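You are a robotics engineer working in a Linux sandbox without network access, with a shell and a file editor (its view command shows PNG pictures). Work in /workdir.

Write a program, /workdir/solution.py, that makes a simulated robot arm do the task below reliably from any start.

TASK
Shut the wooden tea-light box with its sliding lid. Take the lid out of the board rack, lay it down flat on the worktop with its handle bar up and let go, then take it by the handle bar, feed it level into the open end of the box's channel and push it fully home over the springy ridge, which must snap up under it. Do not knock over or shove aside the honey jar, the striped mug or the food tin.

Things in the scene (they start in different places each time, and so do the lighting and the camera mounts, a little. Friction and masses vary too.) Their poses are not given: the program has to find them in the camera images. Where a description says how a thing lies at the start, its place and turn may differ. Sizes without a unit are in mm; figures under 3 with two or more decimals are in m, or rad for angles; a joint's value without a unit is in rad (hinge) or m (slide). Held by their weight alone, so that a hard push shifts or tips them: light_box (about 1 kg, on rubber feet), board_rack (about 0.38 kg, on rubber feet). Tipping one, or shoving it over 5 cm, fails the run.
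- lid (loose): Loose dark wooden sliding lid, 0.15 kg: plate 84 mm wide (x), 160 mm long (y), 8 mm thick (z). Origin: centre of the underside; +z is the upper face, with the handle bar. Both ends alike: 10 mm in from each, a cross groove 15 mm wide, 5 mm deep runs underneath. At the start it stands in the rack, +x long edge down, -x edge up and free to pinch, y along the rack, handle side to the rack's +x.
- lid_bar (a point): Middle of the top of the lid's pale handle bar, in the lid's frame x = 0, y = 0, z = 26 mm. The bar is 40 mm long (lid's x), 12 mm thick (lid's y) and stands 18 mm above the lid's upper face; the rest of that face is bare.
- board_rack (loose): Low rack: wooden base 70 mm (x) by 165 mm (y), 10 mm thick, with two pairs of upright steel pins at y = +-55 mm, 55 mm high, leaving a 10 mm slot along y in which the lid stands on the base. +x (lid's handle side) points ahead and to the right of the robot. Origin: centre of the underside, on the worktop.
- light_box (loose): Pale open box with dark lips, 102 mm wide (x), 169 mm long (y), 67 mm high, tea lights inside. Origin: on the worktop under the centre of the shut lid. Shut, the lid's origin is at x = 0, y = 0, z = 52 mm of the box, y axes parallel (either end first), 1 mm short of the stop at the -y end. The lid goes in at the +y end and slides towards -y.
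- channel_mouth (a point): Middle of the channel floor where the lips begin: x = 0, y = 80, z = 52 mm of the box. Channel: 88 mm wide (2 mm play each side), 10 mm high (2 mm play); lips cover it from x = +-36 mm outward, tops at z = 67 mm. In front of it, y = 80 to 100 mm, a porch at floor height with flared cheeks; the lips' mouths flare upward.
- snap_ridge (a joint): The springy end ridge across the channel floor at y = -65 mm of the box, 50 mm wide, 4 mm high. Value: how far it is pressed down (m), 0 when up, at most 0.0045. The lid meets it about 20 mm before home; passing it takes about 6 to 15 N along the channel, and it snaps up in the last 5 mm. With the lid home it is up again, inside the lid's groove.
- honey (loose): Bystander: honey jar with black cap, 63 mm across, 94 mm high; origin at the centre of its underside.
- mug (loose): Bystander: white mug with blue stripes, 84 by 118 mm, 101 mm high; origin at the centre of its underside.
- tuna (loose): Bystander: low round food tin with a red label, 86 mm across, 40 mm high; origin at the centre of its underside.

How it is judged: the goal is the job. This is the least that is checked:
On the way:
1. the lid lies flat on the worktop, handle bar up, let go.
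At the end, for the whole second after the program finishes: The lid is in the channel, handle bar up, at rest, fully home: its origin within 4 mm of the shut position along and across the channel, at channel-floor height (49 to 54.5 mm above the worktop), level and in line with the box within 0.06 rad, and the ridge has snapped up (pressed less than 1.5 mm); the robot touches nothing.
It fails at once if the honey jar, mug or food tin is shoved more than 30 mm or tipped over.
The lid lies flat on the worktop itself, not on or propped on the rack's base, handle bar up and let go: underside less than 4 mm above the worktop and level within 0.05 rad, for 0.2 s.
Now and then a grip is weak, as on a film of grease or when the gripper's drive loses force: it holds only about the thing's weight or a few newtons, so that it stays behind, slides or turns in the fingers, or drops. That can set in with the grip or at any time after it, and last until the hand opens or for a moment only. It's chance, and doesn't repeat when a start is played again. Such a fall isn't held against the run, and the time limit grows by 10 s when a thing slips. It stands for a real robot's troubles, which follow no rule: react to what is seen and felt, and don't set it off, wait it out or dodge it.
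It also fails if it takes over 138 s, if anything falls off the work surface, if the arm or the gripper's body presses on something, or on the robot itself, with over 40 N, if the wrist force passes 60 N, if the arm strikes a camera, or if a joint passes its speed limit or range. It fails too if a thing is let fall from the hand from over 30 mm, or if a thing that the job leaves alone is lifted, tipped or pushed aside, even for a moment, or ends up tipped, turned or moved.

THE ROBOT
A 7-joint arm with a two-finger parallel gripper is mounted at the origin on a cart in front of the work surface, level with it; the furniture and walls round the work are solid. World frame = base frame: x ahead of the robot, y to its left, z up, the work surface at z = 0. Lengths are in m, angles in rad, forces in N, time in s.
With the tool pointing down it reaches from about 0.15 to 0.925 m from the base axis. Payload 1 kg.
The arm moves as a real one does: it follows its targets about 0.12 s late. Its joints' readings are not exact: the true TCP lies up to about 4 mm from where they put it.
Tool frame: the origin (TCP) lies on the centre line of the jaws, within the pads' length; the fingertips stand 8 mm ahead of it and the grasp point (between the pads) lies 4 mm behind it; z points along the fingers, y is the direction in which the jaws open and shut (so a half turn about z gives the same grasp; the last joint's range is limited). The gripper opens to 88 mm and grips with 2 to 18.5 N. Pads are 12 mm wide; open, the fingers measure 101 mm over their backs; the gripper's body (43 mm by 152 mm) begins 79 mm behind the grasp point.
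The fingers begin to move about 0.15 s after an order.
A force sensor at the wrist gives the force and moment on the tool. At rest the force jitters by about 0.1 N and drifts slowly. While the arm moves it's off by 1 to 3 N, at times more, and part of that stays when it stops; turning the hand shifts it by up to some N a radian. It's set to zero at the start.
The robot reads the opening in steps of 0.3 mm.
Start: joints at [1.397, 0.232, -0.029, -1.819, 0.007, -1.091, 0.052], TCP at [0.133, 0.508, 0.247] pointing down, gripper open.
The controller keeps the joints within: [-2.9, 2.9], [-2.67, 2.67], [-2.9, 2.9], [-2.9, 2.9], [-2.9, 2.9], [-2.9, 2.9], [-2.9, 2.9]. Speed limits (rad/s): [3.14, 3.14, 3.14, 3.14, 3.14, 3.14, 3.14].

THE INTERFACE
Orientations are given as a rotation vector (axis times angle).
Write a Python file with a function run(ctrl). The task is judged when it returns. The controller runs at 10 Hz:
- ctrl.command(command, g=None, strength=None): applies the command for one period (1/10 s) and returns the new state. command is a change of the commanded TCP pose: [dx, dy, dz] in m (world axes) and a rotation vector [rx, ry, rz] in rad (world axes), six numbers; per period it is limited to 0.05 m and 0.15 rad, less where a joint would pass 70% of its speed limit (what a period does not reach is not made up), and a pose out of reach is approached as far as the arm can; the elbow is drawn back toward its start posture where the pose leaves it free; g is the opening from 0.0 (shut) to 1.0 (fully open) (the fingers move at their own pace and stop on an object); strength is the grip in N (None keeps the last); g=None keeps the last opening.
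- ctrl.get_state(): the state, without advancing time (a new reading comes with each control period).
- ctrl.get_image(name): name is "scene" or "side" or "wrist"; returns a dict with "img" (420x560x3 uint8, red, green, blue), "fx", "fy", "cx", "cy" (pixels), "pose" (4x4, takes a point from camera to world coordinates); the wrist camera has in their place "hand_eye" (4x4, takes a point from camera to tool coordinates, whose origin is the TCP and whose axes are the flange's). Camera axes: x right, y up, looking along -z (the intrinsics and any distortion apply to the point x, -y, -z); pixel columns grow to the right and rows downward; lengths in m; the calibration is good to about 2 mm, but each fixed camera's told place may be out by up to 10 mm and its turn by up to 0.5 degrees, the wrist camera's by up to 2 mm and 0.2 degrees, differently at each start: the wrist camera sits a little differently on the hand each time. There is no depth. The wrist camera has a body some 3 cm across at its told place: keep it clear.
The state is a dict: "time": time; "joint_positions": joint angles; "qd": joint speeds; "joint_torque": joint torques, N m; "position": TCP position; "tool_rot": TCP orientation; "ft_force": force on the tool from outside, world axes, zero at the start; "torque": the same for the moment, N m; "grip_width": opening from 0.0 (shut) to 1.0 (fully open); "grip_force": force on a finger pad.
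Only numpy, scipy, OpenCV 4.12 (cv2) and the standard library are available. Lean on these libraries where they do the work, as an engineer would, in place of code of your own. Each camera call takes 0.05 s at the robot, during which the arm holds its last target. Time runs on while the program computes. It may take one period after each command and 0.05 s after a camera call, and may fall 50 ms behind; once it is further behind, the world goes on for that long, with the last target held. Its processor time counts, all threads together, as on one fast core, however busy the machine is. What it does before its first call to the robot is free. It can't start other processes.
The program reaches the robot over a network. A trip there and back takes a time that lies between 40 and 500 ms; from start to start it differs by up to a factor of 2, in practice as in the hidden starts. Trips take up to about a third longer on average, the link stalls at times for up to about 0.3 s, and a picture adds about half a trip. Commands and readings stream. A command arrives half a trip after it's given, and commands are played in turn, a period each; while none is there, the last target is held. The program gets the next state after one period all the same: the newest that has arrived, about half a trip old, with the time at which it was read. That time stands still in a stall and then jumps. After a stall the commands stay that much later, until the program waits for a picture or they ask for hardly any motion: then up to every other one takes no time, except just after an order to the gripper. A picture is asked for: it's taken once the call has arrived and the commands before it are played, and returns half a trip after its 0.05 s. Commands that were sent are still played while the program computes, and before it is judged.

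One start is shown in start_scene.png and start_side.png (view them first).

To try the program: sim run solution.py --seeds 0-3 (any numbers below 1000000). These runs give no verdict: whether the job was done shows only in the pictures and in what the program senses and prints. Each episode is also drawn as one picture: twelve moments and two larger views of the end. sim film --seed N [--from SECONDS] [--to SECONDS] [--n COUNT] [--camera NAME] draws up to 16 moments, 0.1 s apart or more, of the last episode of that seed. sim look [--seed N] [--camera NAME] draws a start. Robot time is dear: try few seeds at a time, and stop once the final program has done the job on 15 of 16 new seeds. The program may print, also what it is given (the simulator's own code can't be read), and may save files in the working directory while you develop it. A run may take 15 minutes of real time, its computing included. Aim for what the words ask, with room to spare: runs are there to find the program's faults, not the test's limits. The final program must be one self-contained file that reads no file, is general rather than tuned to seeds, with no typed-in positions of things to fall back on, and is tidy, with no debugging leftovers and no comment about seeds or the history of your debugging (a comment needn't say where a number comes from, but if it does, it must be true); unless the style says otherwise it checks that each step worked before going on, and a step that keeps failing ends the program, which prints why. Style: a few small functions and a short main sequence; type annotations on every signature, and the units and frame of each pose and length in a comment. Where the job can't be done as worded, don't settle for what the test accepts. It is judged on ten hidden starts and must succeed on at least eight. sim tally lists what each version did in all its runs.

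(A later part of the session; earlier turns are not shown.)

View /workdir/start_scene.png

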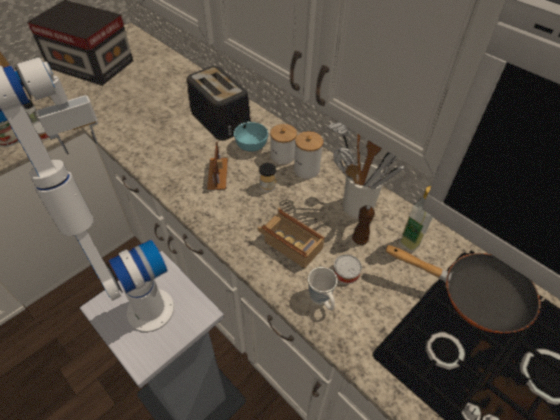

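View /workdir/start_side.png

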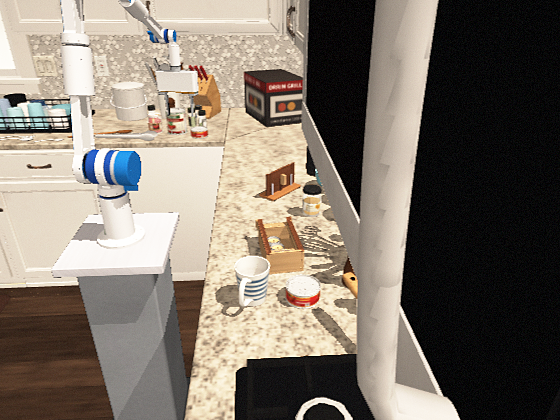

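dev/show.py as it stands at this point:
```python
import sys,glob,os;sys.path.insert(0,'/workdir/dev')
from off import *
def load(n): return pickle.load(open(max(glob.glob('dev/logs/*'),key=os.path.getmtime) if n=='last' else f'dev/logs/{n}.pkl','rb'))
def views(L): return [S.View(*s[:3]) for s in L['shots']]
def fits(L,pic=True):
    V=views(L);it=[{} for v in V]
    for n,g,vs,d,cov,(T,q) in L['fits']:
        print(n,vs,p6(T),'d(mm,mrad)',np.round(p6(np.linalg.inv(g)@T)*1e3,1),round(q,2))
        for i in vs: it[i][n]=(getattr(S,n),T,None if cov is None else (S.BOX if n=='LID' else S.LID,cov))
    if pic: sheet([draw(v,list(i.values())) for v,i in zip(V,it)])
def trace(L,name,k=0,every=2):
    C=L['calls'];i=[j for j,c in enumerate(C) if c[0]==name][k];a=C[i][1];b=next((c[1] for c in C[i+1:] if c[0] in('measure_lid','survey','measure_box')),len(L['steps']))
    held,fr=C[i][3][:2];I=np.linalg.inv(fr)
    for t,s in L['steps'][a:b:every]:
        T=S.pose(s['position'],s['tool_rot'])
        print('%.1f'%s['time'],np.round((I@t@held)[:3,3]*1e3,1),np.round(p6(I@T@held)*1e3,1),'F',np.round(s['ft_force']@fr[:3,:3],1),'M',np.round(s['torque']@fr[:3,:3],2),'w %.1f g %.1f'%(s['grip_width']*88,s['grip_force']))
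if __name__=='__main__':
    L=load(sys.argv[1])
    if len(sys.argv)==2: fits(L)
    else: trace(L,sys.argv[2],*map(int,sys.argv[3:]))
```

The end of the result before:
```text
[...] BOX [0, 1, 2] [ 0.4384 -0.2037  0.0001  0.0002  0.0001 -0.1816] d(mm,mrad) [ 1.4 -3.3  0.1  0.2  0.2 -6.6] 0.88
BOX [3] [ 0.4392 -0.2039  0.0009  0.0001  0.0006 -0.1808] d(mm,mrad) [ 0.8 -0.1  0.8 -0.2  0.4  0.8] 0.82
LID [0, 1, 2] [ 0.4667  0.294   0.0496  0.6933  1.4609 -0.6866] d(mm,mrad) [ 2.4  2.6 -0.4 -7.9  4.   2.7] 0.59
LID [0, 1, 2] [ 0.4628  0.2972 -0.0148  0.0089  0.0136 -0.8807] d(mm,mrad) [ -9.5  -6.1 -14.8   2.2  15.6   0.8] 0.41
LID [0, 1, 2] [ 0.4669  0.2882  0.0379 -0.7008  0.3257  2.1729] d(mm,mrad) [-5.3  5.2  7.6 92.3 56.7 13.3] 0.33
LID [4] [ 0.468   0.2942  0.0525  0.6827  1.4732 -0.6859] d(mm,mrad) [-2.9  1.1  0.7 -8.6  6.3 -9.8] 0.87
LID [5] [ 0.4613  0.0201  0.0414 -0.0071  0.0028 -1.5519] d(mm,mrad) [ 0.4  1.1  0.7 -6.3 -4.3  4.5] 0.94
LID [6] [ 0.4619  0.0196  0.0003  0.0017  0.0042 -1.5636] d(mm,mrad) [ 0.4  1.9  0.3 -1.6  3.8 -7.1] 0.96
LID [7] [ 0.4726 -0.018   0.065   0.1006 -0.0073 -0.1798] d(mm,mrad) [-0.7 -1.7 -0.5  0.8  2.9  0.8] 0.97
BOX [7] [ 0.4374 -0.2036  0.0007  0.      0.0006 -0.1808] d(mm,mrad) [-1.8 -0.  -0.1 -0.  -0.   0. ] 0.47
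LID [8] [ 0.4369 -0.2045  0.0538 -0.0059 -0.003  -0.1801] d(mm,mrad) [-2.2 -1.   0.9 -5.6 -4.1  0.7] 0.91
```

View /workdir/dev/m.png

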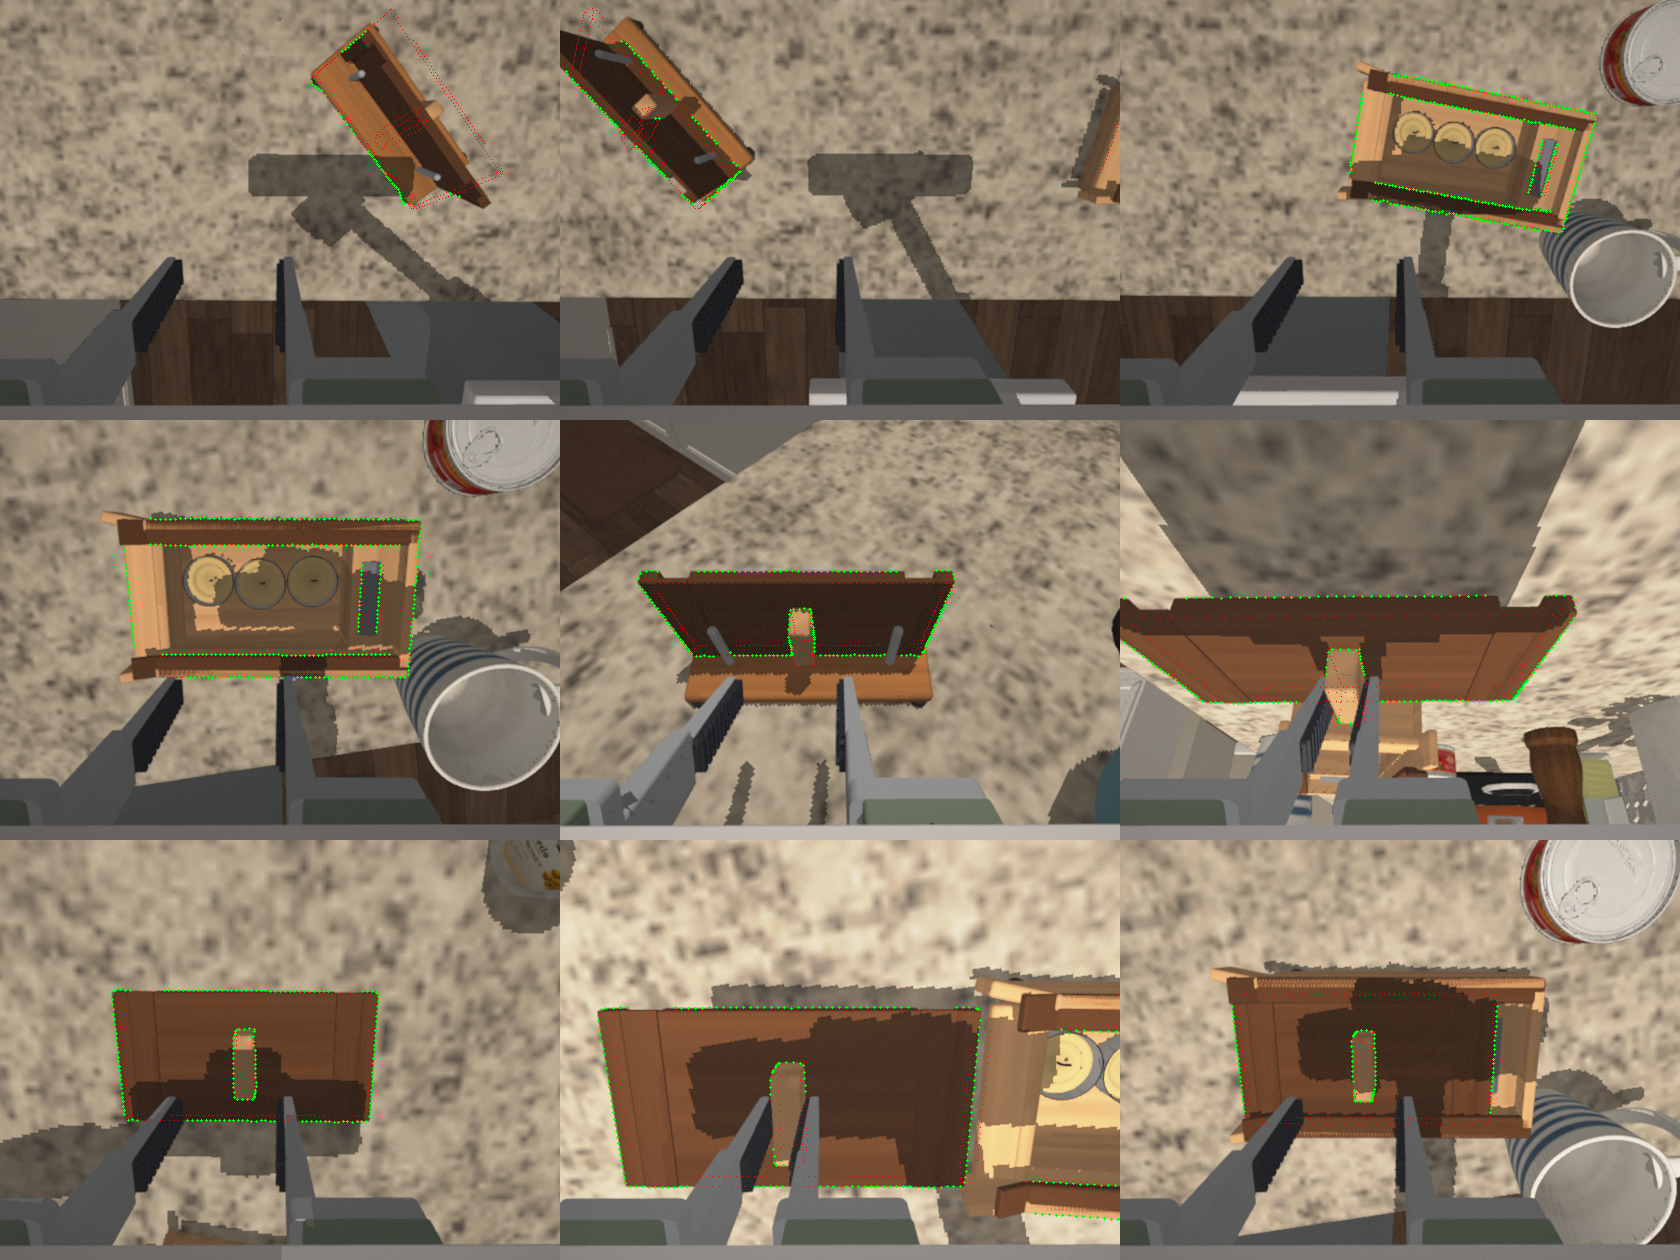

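```bash
cd /workdir; python3 dev/show.py last lay_down 0 2; python3 dev/show.py last feed 0 2
```

View /workdir/pics/film_4_0.png

```text
29.1 [-272.8   11.8  137.3] [-274.3   11.5   63.  -544.6 1513.8  523.8] F [ 0.2 -0.7 -0.6] M [ 0.26 -0.38  0.03] w 11.6 g 18.5
29.3 [-262.7   11.3  135.7] [-274.5   12.1   85.8 -542.8 1513.2  525.7] F [ 0.8 -1.6 -0.5] M [ 0.25 -0.37  0.03] w 11.6 g 18.5
29.4 [-243.3   10.4  132.7] [-274.7   12.2  108.6 -542.2 1513.   526.9] F [ 0.4 -1.1 -0.2] M [ 0.26 -0.35  0.04] w 11.6 g 18.5
29.7 [-215.6    9.4  128.6] [-274.4   12.4  135.7 -541.2 1512.8  526.7] F [ 0.3 -1.1 -0.6] M [ 0.24 -0.33  0.02] w 11.6 g 18.5
29.9 [-181.3    8.5  123.9] [-273.4   13.   138.2 -535.9 1507.2  524.8] F [ 0.2 -0.7 -0.9] M [ 0.25 -0.34 -0.  ] w 11.6 g 18.5
30.1 [-142.9    7.5  119.4] [-260.9   11.6  135.8 -486.5 1438.4  511.6] F [ 0.3 -1.7 -0.2] M [ 0.22 -0.32 -0.  ] w 11.6 g 18.5
30.3 [-103.5    6.2  115.6] [-240.8   10.5  132.7 -410.  1325.5  487.1] F [ 0.2 -1.1 -0.8] M [ 0.17 -0.28  0.  ] w 11.6 g 18.5
30.5 [-66.6   4.6 112.8] [-222.6    9.7  130.  -348.2 1224.1  460.8] F [ 0.3 -0.9 -1.5] M [ 0.14 -0.24  0.02] w 11.6 g 18.5
30.6 [-35.5   2.7 111.2] [-202.6    8.8  127.2 -287.6 1112.9  428.2] F [ 0.7 -0.1 -1.4] M [ 0.08 -0.2   0.01] w 11.6 g 18.5
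30.9 [-13.1   1.1 110.3] [-147.1    6.3  120.5 -152.8  806.3  323.5] F [-0.2 -1.4 -1.6] M [-0.03 -0.02  0.01] w 11.6 g 18.5
31.1 [ -1.5   0.1 110. ] [-105.6    5.2  117.5  -77.2  577.   235.9] F [ 0.5 -1.1 -2. ] M [-0.04  0.12 -0.02] w 11.6 g 18.5
31.3 [  0.   -0.  103.3] [-66.7   3.7 114.3 -30.8 362.6 148.7] F [ 0.4 -0.4 -1.9] M [-0.04  0.26 -0.02] w 11.6 g 18.5
31.5 [-0.  -0.  64.2] [-35.    1.5 112.1  -9.3 190.4  77.2] F [-0.   0.2 -1.4] M [-0.03  0.34 -0.02] w 11.6 g 18.5
31.7 [-0. -0. 40.] [-15.6  -0.2 111.1  -2.7  85.4  33.2] F [ 0.  -1.1 -2.7] M [-0.02  0.41 -0.01] w 11.6 g 18.5
31.8 [-0. -0. 40.] [ -7.6  -0.5 111.   -0.8  41.7  15.3] F [ 0.1  0.3 -2.4] M [-0.02  0.43 -0.01] w 11.6 g 18.5
32.0 [-0. -0. 40.] [ -1.4   0.1 109.1   1.2   5.8   1. ] F [ 0.1 -0.8 -2. ] M [-0.03  0.41 -0.02] w 11.6 g 18.5
32.2 [-0. -0. 40.] [-1.   1.8 87.5  5.3  3.2 -0.3] F [ 0.6 -0.1 -2.4] M [ 0.    0.42 -0.01] w 11.6 g 18.5
32.5 [-0. -0. 40.] [-0.3  0.1 43.6 -1.2 -0.4  0.2] F [-0.4 -0.2 -2.6] M [ 0.01  0.5  -0.01] w 11.6 g 18.5
32.6 [-0. -0. 40.] [-0.4  0.5 41.2  0.7  1.3 -0. ] F [ 0.6 -0.3 -2.4] M [-0.    0.43 -0.  ] w 11.6 g 18.5
32.9 [-0. -0. 40.] [-0.5  0.3 40.7  0.3  1.6  0.1] F [ 0.4 -0.4 -2.4] M [-0.01  0.44 -0.01] w 11.6 g 18.5
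33.9 [-0.1 -0.3 31.3] [-0.4  0.2 40.7  0.   1.6  0.1] F [ 0.5 -0.3 -2.4] M [-0.01  0.44  0.  ] w 11.6 g 18.5
34.1 [-0.3 -0.8 13.9] [-0.5  0.2 40.7  0.   1.6  0.1] F [ 0.4 -0.4 -2.4] M [ 0.    0.45 -0.01] w 11.6 g 18.5
34.3 [-0.4 -1.1  5.3] [-0.5  0.2 40.7  0.2  1.6 -0.1] F [ 0.5 -0.5 -2.3] M [-0.01  0.44 -0.02] w 11.6 g 18.5
34.4 [-0.4 -1.1  5.3] [-0.6  0.5 39.3  2.8  3.1 -0.7] F [ 0.6 -0.8 -2.3] M [-0.    0.42 -0.  ] w 11.6 g 18.5
34.7 [-0.4 -1.1  5.3] [-0.7 -0.5 22.5  3.3  3.8 -2.3] F [ 0.4 -0.2 -1.7] M [0.   0.43 0.  ] w 11.6 g 18.5
34.9 [-0.4 -1.1  5.3] [-0.7 -1.   9.7  5.   5.1 -3.8] F [ 0.  -0.4 -3. ] M [-0.    0.47 -0.  ] w 11.6 g 18.5
35.1 [-0.4 -1.1  5.3] [-0.7 -1.1  6.2  5.3  5.3 -4.2] F [ 0.4 -0.2 -2.6] M [-0.    0.47  0.01] w 11.6 g 18.5
35.3 [-0.4 -1.1  5.3] [-0.9 -1.   5.9  6.1  6.1 -4.2] F [ 0.4 -0.3 -2.5] M [-0.01  0.46  0.  ] w 11.6 g 18.5
35.5 [-0.4 -1.1  4.7] [-0.9 -0.9  5.9  6.1  6.2 -4.2] F [ 0.4 -0.2 -2.6] M [ 0.    0.44 -0.02] w 11.6 g 18.5
35.7 [-0.4 -1.1  3.5] [-0.9 -1.   5.8  6.2  6.3 -4.3] F [ 0.4 -0.3 -2.4] M [-0.02  0.44 -0.01] w 11.6 g 18.5
35.9 [-0.4 -1.1  2.3] [-1.  -1.   5.8  6.2  6.5 -4.6] F [ 0.3 -0.5 -2.4] M [0.   0.43 0.  ] w 11.6 g 18.5
36.1 [-0.4 -1.1  1.7] [-0.9 -1.1  5.4  5.8  6.4 -4.4] F [ 0.4 -0.3 -2.4] M [-0.01  0.43  0.  ] w 11.6 g 18.5
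36.2 [-0.4 -1.1  1.7] [-0.6 -1.1  5.1  5.7  6.  -4.4] F [ 0.3 -0.3 -2.4] M [-0.    0.44  0.01] w 11.6 g 18.5
36.5 [-0.4 -1.1  1.1] [-0.8 -1.1  4.   6.   6.  -4.5] F [ 0.3 -0.3 -2.5] M [ 0.01  0.46 -0.  ] w 11.6 g 18.5
36.7 [-0.4 -1.1 -0.1] [-0.8 -1.2  2.5  6.   5.9 -4.6] F [ 0.1 -0.5 -2.5] M [-0.01  0.45 -0.02] w 11.6 g 18.5
36.9 [-0.4 -1.1 -1.3] [-0.7 -1.1  2.2  6.2  5.9 -4.6] F [ 0.3 -0.2 -2.4] M [ 0.    0.45 -0.01] w 11.6 g 18.5
37.1 [-0.4 -1.1 -1.9] [-0.7 -1.1  1.7  6.1  5.8 -4.5] F [ 0.5 -0.5 -2.5] M [-0.02  0.45  0.  ] w 11.6 g 18.5
37.3 [-0.4 -1.1 -2.5] [-0.7 -1.1  1.1  6.1  5.8 -4.5] F [ 0.4 -0.3 -2.1] M [ 0.    0.43 -0.  ] w 11.6 g 18.5
37.4 [-0.4 -1.1 -3.1] [-0.7 -1.2  0.   6.   5.7 -4.5] F [ 0.5 -0.4 -2.4] M [-0.01  0.44 -0.  ] w 11.6 g 18.5
37.7 [-0.4 -1.1 -4.3] [-0.5 -1.  -0.7  6.6  5.4 -5. ] F [ 0.5 -0.7 -0.8] M [ 0.06  0.32 -0.03] w 11.6 g 18.5
38.0 [-0.4 -1.1 -4.3] [-0.3 -0.7 -1.   7.1  4.5 -5.1] F [-0.5 -1.5  3.7] M [ 0.01 -0.14 -0.12] w 11.6 g 18.5
38.2 [-0.4 -1.1 -4.3] [ 0.  -0.4 -1.   7.8  2.7 -5.4] F [-1.5 -2.4  9.4] M [-0.1  -0.67 -0.21] w 11.6 g 18.5
38.4 [-0.4 -1.1 -4.3] [ 0.2 -0.2 -1.1  8.   1.7 -5.1] F [-2.1 -2.4 11.6] M [-0.21 -0.87 -0.26] w 11.6 g 18.5
38.6 [-0.4 -1.1 -4.3] [-0.7  0.2 -2.9  8.8  6.1 -3.7] F [ 0.7 -0.6 -1. ] M [-0.01  0.22 -0.  ] w 20.6 g 0.0
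38.8 [-0.4 -1.1 -4.3] [-0.7 -0.1 -3.4  7.8  5.7 -3.9] F [ 0.4 -0.4 -0.8] M [ 0.    0.23 -0.01] w 38.9 g 0.0
39.0 [-0.4 -1.1 -4.3] [-1.1 -0.4 -3.6  7.2  6.  -3.7] F [ 0.4 -0.2 -0.9] M [ 0.01  0.23 -0.  ] w 39.9 g 0.0
39.2 [-3.7 -1.1 -1. ] [-1.  -0.6 -3.7  6.9  6.  -4. ] F [ 0.1 -0.4 -0.9] M [-0.    0.23  0.01] w 39.9 g 0.0
39.4 [-25.   -1.2  20.5] [-1.  -0.8 -3.7  6.7  5.9 -4.3] F [ 0.  -0.2 -0.7] M [0.01 0.21 0.01] w 39.9 g 0.1
39.6 [-46.3  -1.2  42. ] [-0.9 -0.9 -3.7  6.3  5.8 -4.3] F [ 0.2 -0.1 -0.7] M [0.02 0.22 0.01] w 39.9 g 0.1
50.3 [-17.8 223.8 109.4] [ -18.5  224.2    1.2    6.7   -1.2 1758.7] F [-0.3  0.2 -2. ] M [0.01 0.01 0.02] w 11.6 g 18.5
50.6 [-17.1 222.4 109.5] [ -19.1  224.6   52.8    8.9   -0.2 1759.3] F [-0.4  0.2 -2.1] M [0.01 0.   0.  ] w 11.6 g 18.5
50.7 [-15.7 219.8 109.5] [ -17.8  224.9   95.1    5.1   -5.5 1759.4] F [-0.2  0.9  0. ] M [0.01 0.01 0.  ] w 11.6 g 18.5
50.9 [-13.7 216.2 109.6] [ -18.1  224.5  109.5    5.4   -4.3 1755.7] F [-0.7  0.2 -1.7] M [-0.01  0.03 -0.  ] w 11.6 g 18.5
51.1 [-11.4 211.8 109.6] [ -18.1  223.7  110.1    5.3   -2.8 1729.8] F [-0.6 -0.1 -1.8] M [-0.    0.02 -0.01] w 11.6 g 18.5
51.2 [ -8.9 207.  109.7] [ -17.2  222.6  110.4    4.8   -3.4 1667.7] F [-0.1  0.4 -1.6] M [0.01 0.01 0.  ] w 11.6 g 18.5
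51.4 [ -6.4 202.2 109.8] [ -16.1  220.5  110.4    4.4   -3.4 1557.3] F [-0.3 -0.1 -1.5] M [ 0.01  0.   -0.  ] w 11.6 g 18.5
51.7 [ -4.1 197.8 109.9] [ -12.6  214.1  110.5    3.1   -3.5 1220.6] F [-0.3  0.3 -1.3] M [ 0.   -0.01 -0.01] w 11.6 g 18.5
51.9 [ -2.2 194.1 109.9] [-10.3 209.6 110.6   2.4  -3.4 990.8] F [-0.5  0.1 -2.6] M [-0.   -0.03 -0.  ] w 11.6 g 18.5
52.1 [ -0.8 191.5 110. ] [ -7.7 204.6 110.6   1.6  -3.1 732.2] F [ 1.2 -0.  -1.3] M [-0.   -0.03 -0.01] w 11.6 g 18.5
52.3 [ -0.1 190.2 110. ] [ -5.3 200.2 110.7   1.   -2.7 505.2] F [ 0.7 -0.5 -1.5] M [-0.01 -0.05 -0.01] w 11.6 g 18.5
52.5 [  0.  190.  105.6] [ -3.1 195.9 110.8   0.4  -2.2 283. ] F [ 1.8 -1.3 -1.5] M [-0.03 -0.04 -0.01] w 11.6 g 18.5
52.6 [  0.  190.   79.9] [ -2.6 195.1 110.8   0.3  -2.1 239.2] F [ 1.5 -0.8 -1.4] M [-0.02 -0.05 -0.01] w 11.6 g 18.5
52.9 [  0. 190.  64.] [ -0.7 191.6 110.9  -0.1  -1.8  36.8] F [ 1.3 -1.2 -1.5] M [-0.03 -0.05 -0.01] w 11.6 g 18.5
53.1 [  0. 190.  64.] [  1.  190.6 109.8   3.3  -3.4   3.5] F [ 1.5 -0.6 -0.8] M [-0.03 -0.04 -0.01] w 11.6 g 18.5
53.3 [  0. 190.  64.] [  1.3 191.3  95.6  36.5  -4.4   1.6] F [ 0.8 -0.9 -1.1] M [-0.05 -0.04 -0.03] w 11.6 g 18.5
53.5 [  0. 190.  64.] [  0.3 190.2  73.7  80.2  -1.1  -0.7] F [ 0.3 -1.7 -1.6] M [-0.09 -0.02 -0.01] w 11.6 g 18.5
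53.7 [  0. 190.  64.] [  0.4 190.   64.9  98.9  -1.3  -1.4] F [ 1.2 -0.9 -1.8] M [-0.11 -0.05 -0.01] w 11.6 g 18.5
53.9 [  0. 190.  64.] [  0.1 190.6  64.2  99.7  -0.6   0.3] F [ 1.2 -1.3 -1.5] M [-0.11 -0.04 -0.02] w 11.6 g 18.5
54.1 [  0. 190.  64.] [  0.1 190.6  64.6  99.9  -1.4   0.4] F [ 1.4 -1.5 -1.5] M [-0.1  -0.04 -0.02] w 11.6 g 18.5
54.4 [  0. 190.  64.] [  0.1 190.5  64.7  99.9  -1.6   0.1] F [ 1.2 -1.2 -1.4] M [-0.09 -0.03 -0.01] w 11.6 g 18.5
54.5 [  0. 190.  64.] [  0.1 190.4  64.7  99.9  -1.6  -0. ] F [ 1.3 -1.2 -1.5] M [-0.11 -0.04 -0.02] w 11.6 g 18.5
54.8 [  0. 190.  64.] [  0.1 190.4  64.7  99.9  -1.6  -0.1] F [ 1.2 -1.1 -1.5] M [-0.08 -0.05 -0.01] w 11.6 g 18.5
55.0 [  0. 190.  64.] [  0.1 190.4  64.7  99.9  -1.6  -0.1] F [ 1.2 -1.2 -1.5] M [-0.1  -0.04 -0.01] w 11.6 g 18.5
56.1 [ -0.4 189.7  63.3] [  0.1 190.4  64.7  99.9  -1.6  -0.1] F [ 1.1 -1.3 -1.6] M [-0.09 -0.04 -0.02] w 11.6 g 18.5
56.3 [ -0.9 189.3  62.2] [  0.1 190.4  64.7  99.9  -1.7  -0.1] F [ 1.1 -1.2 -1.5] M [-0.09 -0.03 -0.02] w 11.6 g 18.5
56.4 [ -1.  188.8  62. ] [  0.1 190.4  64.7  99.9  -1.6  -0.1] F [ 1.2 -1.3 -1.4] M [-0.09 -0.04 -0.  ] w 11.6 g 18.5
56.7 [ -1.  185.5  62. ] [ -0.3 190.2  64.   99.7  -2.7  -0.3] F [ 1.3 -1.  -1.6] M [-0.08 -0.05 -0.02] w 11.6 g 18.5
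56.9 [ -1.  180.2  62. ] [ -0.8 189.8  63.   99.3  -3.8  -0.8] F [ 1.1 -1.3 -1.6] M [-0.11 -0.03 -0.02] w 11.6 g 18.5
57.0 [ -1.  174.9  62. ] [ -0.9 189.4  62.7  99.2  -4.3  -0.8] F [ 0.7 -1.1 -1.4] M [-0.09 -0.03 -0.01] w 11.6 g 18.5
57.2 [ -1.  171.7  62. ] [ -0.9 186.5  62.7  99.2  -4.5  -1.3] F [ 1.2 -1.  -1.8] M [-0.09 -0.04 -0.04] w 11.6 g 18.5
57.4 [ -1.  170.7  61.6] [ -0.8 183.   62.7  99.1  -4.8  -1.2] F [ 1.1 -1.2 -1.6] M [-0.08 -0.04 -0.02] w 11.6 g 18.5
57.6 [ -1.  166.7  58.8] [ -0.7 177.3  62.7  99.1  -5.1  -1.3] F [ 1.2 -1.1 -1.8] M [-0.1  -0.04 -0.02] w 11.6 g 18.5
57.9 [ -1.  161.9  55.4] [ -0.9 172.4  62.7  99.1  -4.7  -1.3] F [ 1.3 -1.2 -1.5] M [-0.1  -0.04 -0.02] w 11.6 g 18.5
58.1 [ -1.  159.7  53.8] [ -0.9 170.7  62.5  92.5  -4.5  -1. ] F [ 1.4 -1.1 -1.5] M [-0.09 -0.03 -0.02] w 11.6 g 18.5
58.2 [ -1.  159.7  53.8] [ -0.5 168.4  61.   68.1  -6.1  -0.2] F [ 1.2 -1.  -1.2] M [-0.08 -0.03 -0.03] w 11.6 g 18.5
58.5 [ -1.  159.7  53.8] [ -1.1 163.3  56.5  23.3  -4.1   0. ] F [ 1.4 -1.1 -1.6] M [-0.02 -0.04 -0.02] w 11.6 g 18.5
58.6 [ -1.  159.7  53.8] [ -0.8 162.   55.2   7.4  -4.6   0.1] F [ 1.1  0.7 -1.4] M [ 0.25 -0.04 -0.05] w 11.6 g 18.5
58.9 [ -1.  159.7  53.8] [ -1.1 160.8  54.5  -0.8  -4.3   1.3] F [ 1.3 -0.5 -2.8] M [ 0.1  -0.07 -0.01] w 11.6 g 18.5
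59.0 [ -1.  159.7  53.8] [ -1.3 159.5  54.4  -2.   -3.8  -1.3] F [ 1.1 -0.7 -2.5] M [ 0.11 -0.05 -0.  ] w 11.6 g 18.5
59.2 [ -1.  159.7  53.8] [ -1.3 159.   54.1  -2.2  -3.4  -2.2] F [ 1.2 -1.  -2. ] M [-0.01 -0.04 -0.01] w 11.6 g 18.5
59.5 [ -1.  159.7  53.8] [ -1.  159.8  54.2  -1.3  -3.7  -1.2] F [ 1.4 -1.1 -2.2] M [-0.01 -0.04 -0.01] w 11.6 g 18.5
59.6 [ -1.  159.7  53.8] [ -1.1 159.9  54.3  -1.1  -4.   -1. ] F [ 1.4 -1.3 -2.6] M [-0.   -0.05 -0.03] w 11.6 g 18.5
59.9 [ -1.  159.7  53.8] [ -1.1 160.   54.5  -1.   -4.2  -0.9] F [ 1.4 -1.2 -2.8] M [-0.01 -0.05 -0.01] w 11.6 g 18.5
60.1 [ -1.  159.7  53.8] [ -1.  160.1  54.5  -0.9  -4.2  -0.9] F [ 1.2 -1.2 -2.9] M [ 0.   -0.05 -0.01] w 11.6 g 18.5
60.3 [ -1.  155.7  53.3] [ -1.  160.1  54.5  -0.9  -4.2  -0.8] F [ 1.4 -1.4 -2.9] M [-0.   -0.04 -0.02] w 11.6 g 18.5
60.4 [ -1.  151.7  53.3] [ -1.  160.1  54.5  -0.9  -4.2  -0.8] F [ 1.2 -1.3 -2.9] M [-0.   -0.03 -0.02] w 11.6 g 18.5
60.7 [ -1.  147.7  53.3] [ -1.  160.1  54.5  -0.8  -4.3  -0.7] F [ 1.2 -1.3 -2.9] M [-0.01 -0.02 -0.02] w 11.6 g 18.5
60.8 [ -1.  143.7  53.3] [ -0.8 159.9  54.5  -0.5  -4.7  -1. ] F [ 1.1 -0.8 -2.4] M [ 0.1  -0.04 -0.02] w 11.6 g 18.5
61.1 [ -1.  139.7  53.3] [ -0.7 153.9  54.1  -0.9  -4.8  -0.9] F [ 1.1 -1.2 -2.2] M [ 0.01 -0.05 -0.01] w 11.6 g 18.5
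61.2 [ -1.  135.7  53.3] [ -0.8 150.2  54.1  -0.9  -4.8  -0.9] F [ 1.4 -1.  -1.9] M [ 0.02 -0.04 -0.01] w 11.6 g 18.5
61.4 [ -1.  131.7  53.3] [ -0.9 146.8  54.1  -0.9  -4.6  -0.9] F [ 0.9 -0.8 -1.6] M [ 0.01 -0.05 -0.01] w 11.6 g 18.5
61.7 [ -1.  127.7  53.3] [ -0.9 142.   54.1  -0.9  -4.6  -0.8] F [ 1.1 -0.9 -2.2] M [ 0.   -0.05 -0.02] w 11.6 g 18.5
61.8 [ -1.  123.7  53.3] [ -0.9 138.5  54.1  -0.9  -4.6  -0.8] F [ 1.4 -0.7 -2.1] M [-0.   -0.05 -0.02] w 11.6 g 18.5
61.9 [ -1.  119.7  53.3] [ -0.9 136.7  54.1  -0.9  -4.6  -0.8] F [ 1.2 -0.7 -1.7] M [ 0.01 -0.06  0.  ] w 11.6 g 18.5
62.3 [ -1.  115.7  53.3] [ -0.9 130.   54.1  -0.9  -4.5  -0.7] F [ 1.3 -0.8 -1.8] M [-0.   -0.04 -0.02] w 11.6 g 18.5
62.5 [ -1.  111.7  53.3] [ -0.9 126.   54.1  -0.9  -4.5  -0.7] F [ 1.5 -0.9 -1.6] M [ 0.01 -0.04 -0.03] w 11.6 g 18.5
62.7 [ -1.  107.7  53.3] [ -0.9 121.9  54.1  -0.9  -4.5  -0.7] F [ 1.2 -0.8 -1.8] M [-0.01 -0.05 -0.01] w 11.6 g 18.5
62.8 [ -1.  103.7  53.3] [ -0.9 118.7  54.1  -0.8  -4.5  -0.7] F [ 1.5 -0.9 -2. ] M [-0.01 -0.04 -0.02] w 11.6 g 18.5
63.0 [-1.  99.7 53.3] [ -0.9 115.5  54.1  -0.9  -4.5  -0.7] F [ 1.1 -0.8 -2. ] M [-0.01 -0.05 -0.02] w 11.6 g 18.5
63.2 [-1.  95.7 53.3] [ -1.  110.9  54.1  -0.9  -4.5  -0.7] F [ 1.6 -0.8 -2.2] M [ 0.01 -0.04 -0.02] w 11.6 g 18.5
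63.4 [-1.  91.7 53.3] [ -1.  106.7  54.   -0.9  -4.5  -0.7] F [ 1.  -0.9 -1.7] M [-0.01 -0.05 -0.03] w 11.6 g 18.5
63.7 [-1.  87.7 53.3] [ -1.2 101.7  54.   -0.9  -4.4  -0.7] F [ 1.4 -1.1 -1.9] M [-0.   -0.05 -0.03] w 11.6 g 18.5
63.9 [-1.  83.7 53.3] [-1.3 98.3 54.  -0.8 -4.4 -0.8] F [ 1.4 -0.8 -2.1] M [-0.01 -0.03 -0.02] w 11.6 g 18.5
64.1 [-1.  79.7 53.3] [-1.3 94.5 54.1 -0.8 -4.5 -0.7] F [ 1.1 -0.9 -1.8] M [ 0.01 -0.04 -0.  ] w 11.6 g 18.5
64.3 [-1.  75.7 53.3] [-1.  90.5 54.4 -0.6 -5.1 -0.6] F [ 0.9 -0.8 -2.4] M [ 0.08 -0.05 -0.02] w 11.6 g 18.5
64.5 [-1.  71.7 53.3] [-0.9 86.4 54.3 -0.8 -5.  -0.7] F [ 1.2 -0.9 -2.2] M [ 0.07 -0.04 -0.01] w 11.6 g 18.5
64.7 [-1.  67.7 53.3] [-0.8 82.3 54.2 -0.9 -4.8 -0.8] F [ 1.2 -1.  -2.1] M [ 0.04 -0.04 -0.01] w 11.6 g 18.5
64.9 [-1.  63.7 53.3] [-0.8 78.7 54.1 -0.9 -4.7 -0.8] F [ 1.4 -0.9 -1.8] M [ 0.02 -0.04 -0.02] w 11.6 g 18.5
65.1 [-1.  59.7 53.3] [-0.9 74.5 54.1 -0.9 -4.6 -0.8] F [ 1.3 -1.1 -1.9] M [ 0.   -0.04 -0.02] w 11.6 g 18.5
65.3 [-1.  55.7 53.3] [-0.9 70.5 54.1 -0.9 -4.6 -0.7] F [ 1.1 -1.2 -1.9] M [ 0.01 -0.06 -0.01] w 11.6 g 18.5
65.4 [-1.  51.7 53.3] [-0.9 67.5 54.1 -0.9 -4.5 -0.7] F [ 1.6 -1.  -2.2] M [ 0.   -0.05 -0.01] w 11.6 g 18.5
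65.6 [-1.  47.7 53.3] [-0.9 64.5 54.1 -0.9 -4.5 -0.7] F [ 1.3 -1.  -1.4] M [-0.   -0.04 -0.02] w 11.6 g 18.5
65.9 [-1.  43.7 53.3] [-0.9 58.4 54.1 -0.9 -4.5 -0.7] F [ 1.6 -1.  -1.6] M [ 0.   -0.05 -0.03] w 11.6 g 18.5
66.1 [-1.  39.7 53.3] [-0.9 54.4 54.1 -0.9 -4.5 -0.7] F [ 1.6 -1.  -1.8] M [-0.   -0.05 -0.01] w 11.6 g 18.5
66.3 [-1.  35.7 53.3] [-0.9 50.4 54.1 -0.9 -4.5 -0.7] F [ 1.  -1.2 -1.6] M [ 0.01 -0.06 -0.01] w 11.6 g 18.5
66.5 [-1.  31.7 53.3] [-0.9 46.5 54.1 -0.8 -4.5 -0.7] F [ 1.3 -0.7 -1.8] M [-0.   -0.04 -0.02] w 11.6 g 18.5
66.7 [-1.  30.1 53.3] [-0.9 42.4 54.1 -0.8 -4.5 -0.7] F [ 1.5 -1.  -1.9] M [-0.01 -0.05 -0.02] w 11.6 g 18.5
66.9 [-1.  28.5 53.3] [-0.9 38.5 54.1 -0.8 -4.5 -0.7] F [ 1.3 -0.7 -1.9] M [ 0.01 -0.06 -0.02] w 11.6 g 18.5
67.1 [-1.  26.9 53.3] [-0.9 34.4 54.1 -0.8 -4.5 -0.7] F [ 1.7 -1.1 -2.2] M [-0.   -0.04 -0.01] w 11.6 g 18.5
67.3 [-1.  25.3 53.3] [-0.9 31.3 54.1 -0.9 -4.5 -0.9] F [ 1.2 -1.1 -1.7] M [-0.   -0.06 -0.02] w 11.6 g 18.5
67.5 [-1.  23.7 53.3] [-0.9 29.9 54.1 -0.8 -4.5 -0.7] F [ 1.2 -0.9 -1.7] M [-0.   -0.04 -0.02] w 11.6 g 18.5
67.6 [-1.  22.1 53.3] [-0.9 29.1 54.1 -0.8 -4.5 -0.7] F [ 1.3 -1.  -1.6] M [-0.   -0.04 -0.  ] w 11.6 g 18.5
67.9 [-1.  20.5 53.3] [-0.9 26.6 54.1 -0.8 -4.5 -0.7] F [ 1.4 -0.8 -1.6] M [-0.   -0.05 -0.02] w 11.6 g 18.5
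68.1 [-1.  18.9 53.3] [-0.9 25.2 54.1 -0.9 -4.5 -0.7] F [ 1.2 -1.  -1.6] M [-0.01 -0.04 -0.01] w 11.6 g 18.5
68.2 [-1.  17.3 53.3] [-0.9 24.  54.1 -0.9 -4.5 -0.7] F [ 0.8 -1.1 -1.7] M [-0.01 -0.04 -0.02] w 11.6 g 18.5
68.4 [-1.  15.7 53.3] [-0.9 22.2 54.1 -0.9 -4.5 -0.7] F [ 1.3 -0.9 -2.1] M [-0.01 -0.06 -0.01] w 11.6 g 18.5
68.6 [-1.  14.1 53.3] [-0.9 20.6 54.1 -0.8 -4.5 -0.8] F [ 1.4 -0.9 -1.7] M [ 0.05 -0.04 -0.  ] w 11.6 g 18.5
68.9 [-1.  12.5 53.3] [-0.8 20.  54.   0.3 -4.1  0.7] F [ 0.9  2.  -0.8] M [ 0.49  0.02 -0.05] w 11.6 g 18.5
69.1 [-1.  10.9 53.3] [-0.7 19.3 54.   1.  -4.2  1.7] F [ 0.8  4.3 -0. ] M [ 0.87  0.01 -0.06] w 11.6 g 18.5
69.2 [-1.   9.3 53.3] [-0.6 17.4 54.   0.5 -4.6  1.5] F [ 0.8  3.9 -0.7] M [ 0.81 -0.02 -0.03] w 11.6 g 18.5
69.5 [-1.   7.7 53.3] [-0.5 14.7 54.  -0.2 -4.8  0.7] F [ 1.4  3.9 -0.9] M [ 0.81 -0.07 -0.01] w 11.6 g 18.5
69.6 [-1.   6.1 53.3] [-0.6 13.  54.1 -0.5 -4.8  0.2] F [ 1.6  3.5 -0.8] M [ 0.81 -0.1  -0.  ] w 11.6 g 18.5
69.8 [-1.   4.5 53.3] [-0.7 11.1 54.1 -0.7 -4.7 -0.3] F [ 1.8  3.6 -1. ] M [ 0.81 -0.13 -0.  ] w 11.6 g 18.5
70.0 [-1.   2.9 53.3] [-0.9  9.4 54.1 -0.7 -4.6 -0.7] F [ 1.9  4.6 -0.6] M [ 0.96 -0.12 -0.01] w 11.6 g 18.5
70.3 [-1.   1.3 53.3] [-0.9  7.5 54.1 -0.7 -4.6 -1.1] F [ 1.6  4.  -0.6] M [ 0.92 -0.12  0.01] w 11.6 g 18.5
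70.5 [-1.  -0.3 53.3] [-1.   5.7 54.1 -0.9 -4.5 -1.4] F [ 1.7  4.7 -0.7] M [ 0.92 -0.13 -0.01] w 11.6 g 18.5
70.7 [-1.  -0.3 53.3] [-1.1  4.1 54.1 -1.  -4.5 -1.7] F [ 1.6  4.2 -0.8] M [ 0.92 -0.15  0.01] w 11.6 g 18.5
70.8 [-1.  -0.3 53.3] [-1.1  2.6 54.1 -1.  -4.3 -1.7] F [ 1.5  3.9 -0.8] M [ 0.92 -0.12 -0.01] w 11.6 g 18.5
71.0 [-1.  -0.3 53.3] [-1.2  1.4 54.1 -0.9 -4.3 -1.5] F [ 1.5  4.2 -0.9] M [ 0.92 -0.11 -0.  ] w 11.6 g 18.5
71.3 [-1.  -0.3 53.3] [-1.2 -0.1 54.1 -1.  -4.2 -1.8] F [ 1.5  3.9 -0.7] M [ 0.92 -0.12  0.  ] w 11.6 g 18.5
71.4 [-1.  -0.3 53.3] [-1.2 -0.2 54.  -0.9 -4.1 -1.6] F [ 1.5  4.1 -0.6] M [ 0.91 -0.09 -0.01] w 11.6 g 18.5
71.7 [-1.  -0.3 53.3] [-1.2 -0.2 54.  -0.9 -4.  -1.3] F [ 1.4  4.2 -0.4] M [ 0.92 -0.05 -0.01] w 11.6 g 18.5
71.9 [-1.  -0.3 53.3] [-1.2 -0.2 54.  -0.9 -3.9 -1. ] F [ 1.3  4.1 -0.4] M [ 0.92 -0.05 -0.01] w 11.6 g 18.5
72.1 [-1.  -0.3 53.3] [-1.2 -0.1 54.  -0.8 -3.8 -0.9] F [ 1.2  4.3 -0.5] M [ 0.94 -0.04 -0.02] w 11.6 g 18.5
72.4 [-1.  -0.3 53.3] [-1.2 -2.5 54.3 -2.8 -4.4 -3.5] F [ 1.5 -1.1 -0. ] M [-0.02 -0.04 -0.01] w 38.9 g 0.0
72.5 [-1.  -0.3 53.3] [-1.1 -2.4 54.3 -2.4 -4.7 -4.3] F [ 1.4 -1.   0.2] M [-0.04 -0.05 -0.01] w 39.9 g 0.0
72.7 [-1.  -0.3 53.3] [-0.9 -1.7 54.2 -1.8 -4.9 -3.6] F [ 1.2 -1.   0.3] M [-0.03 -0.03 -0.01] w 39.9 g 0.0
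73.0 [-1.  -0.3 70.8] [-0.5 -0.5 54.1 -1.1 -5.  -1.7] F [ 1.3 -1.2 -0.2] M [-0.03 -0.04 -0.01] w 39.9 g 0.0
73.2 [ -1.   -0.3 105.8] [-0.9  0.  53.9 -0.8 -4.2 -1. ] F [ 1.2 -1.   0.1] M [-0.03 -0.03 -0.01] w 39.9 g 0.0
73.3 [ -1.   -0.3 123.3] [-0.9  0.1 53.8 -0.7 -4.1 -0.9] F [ 1.4 -1.1  0.1] M [-0.03 -0.05 -0.  ] w 39.9 g 0.0
```

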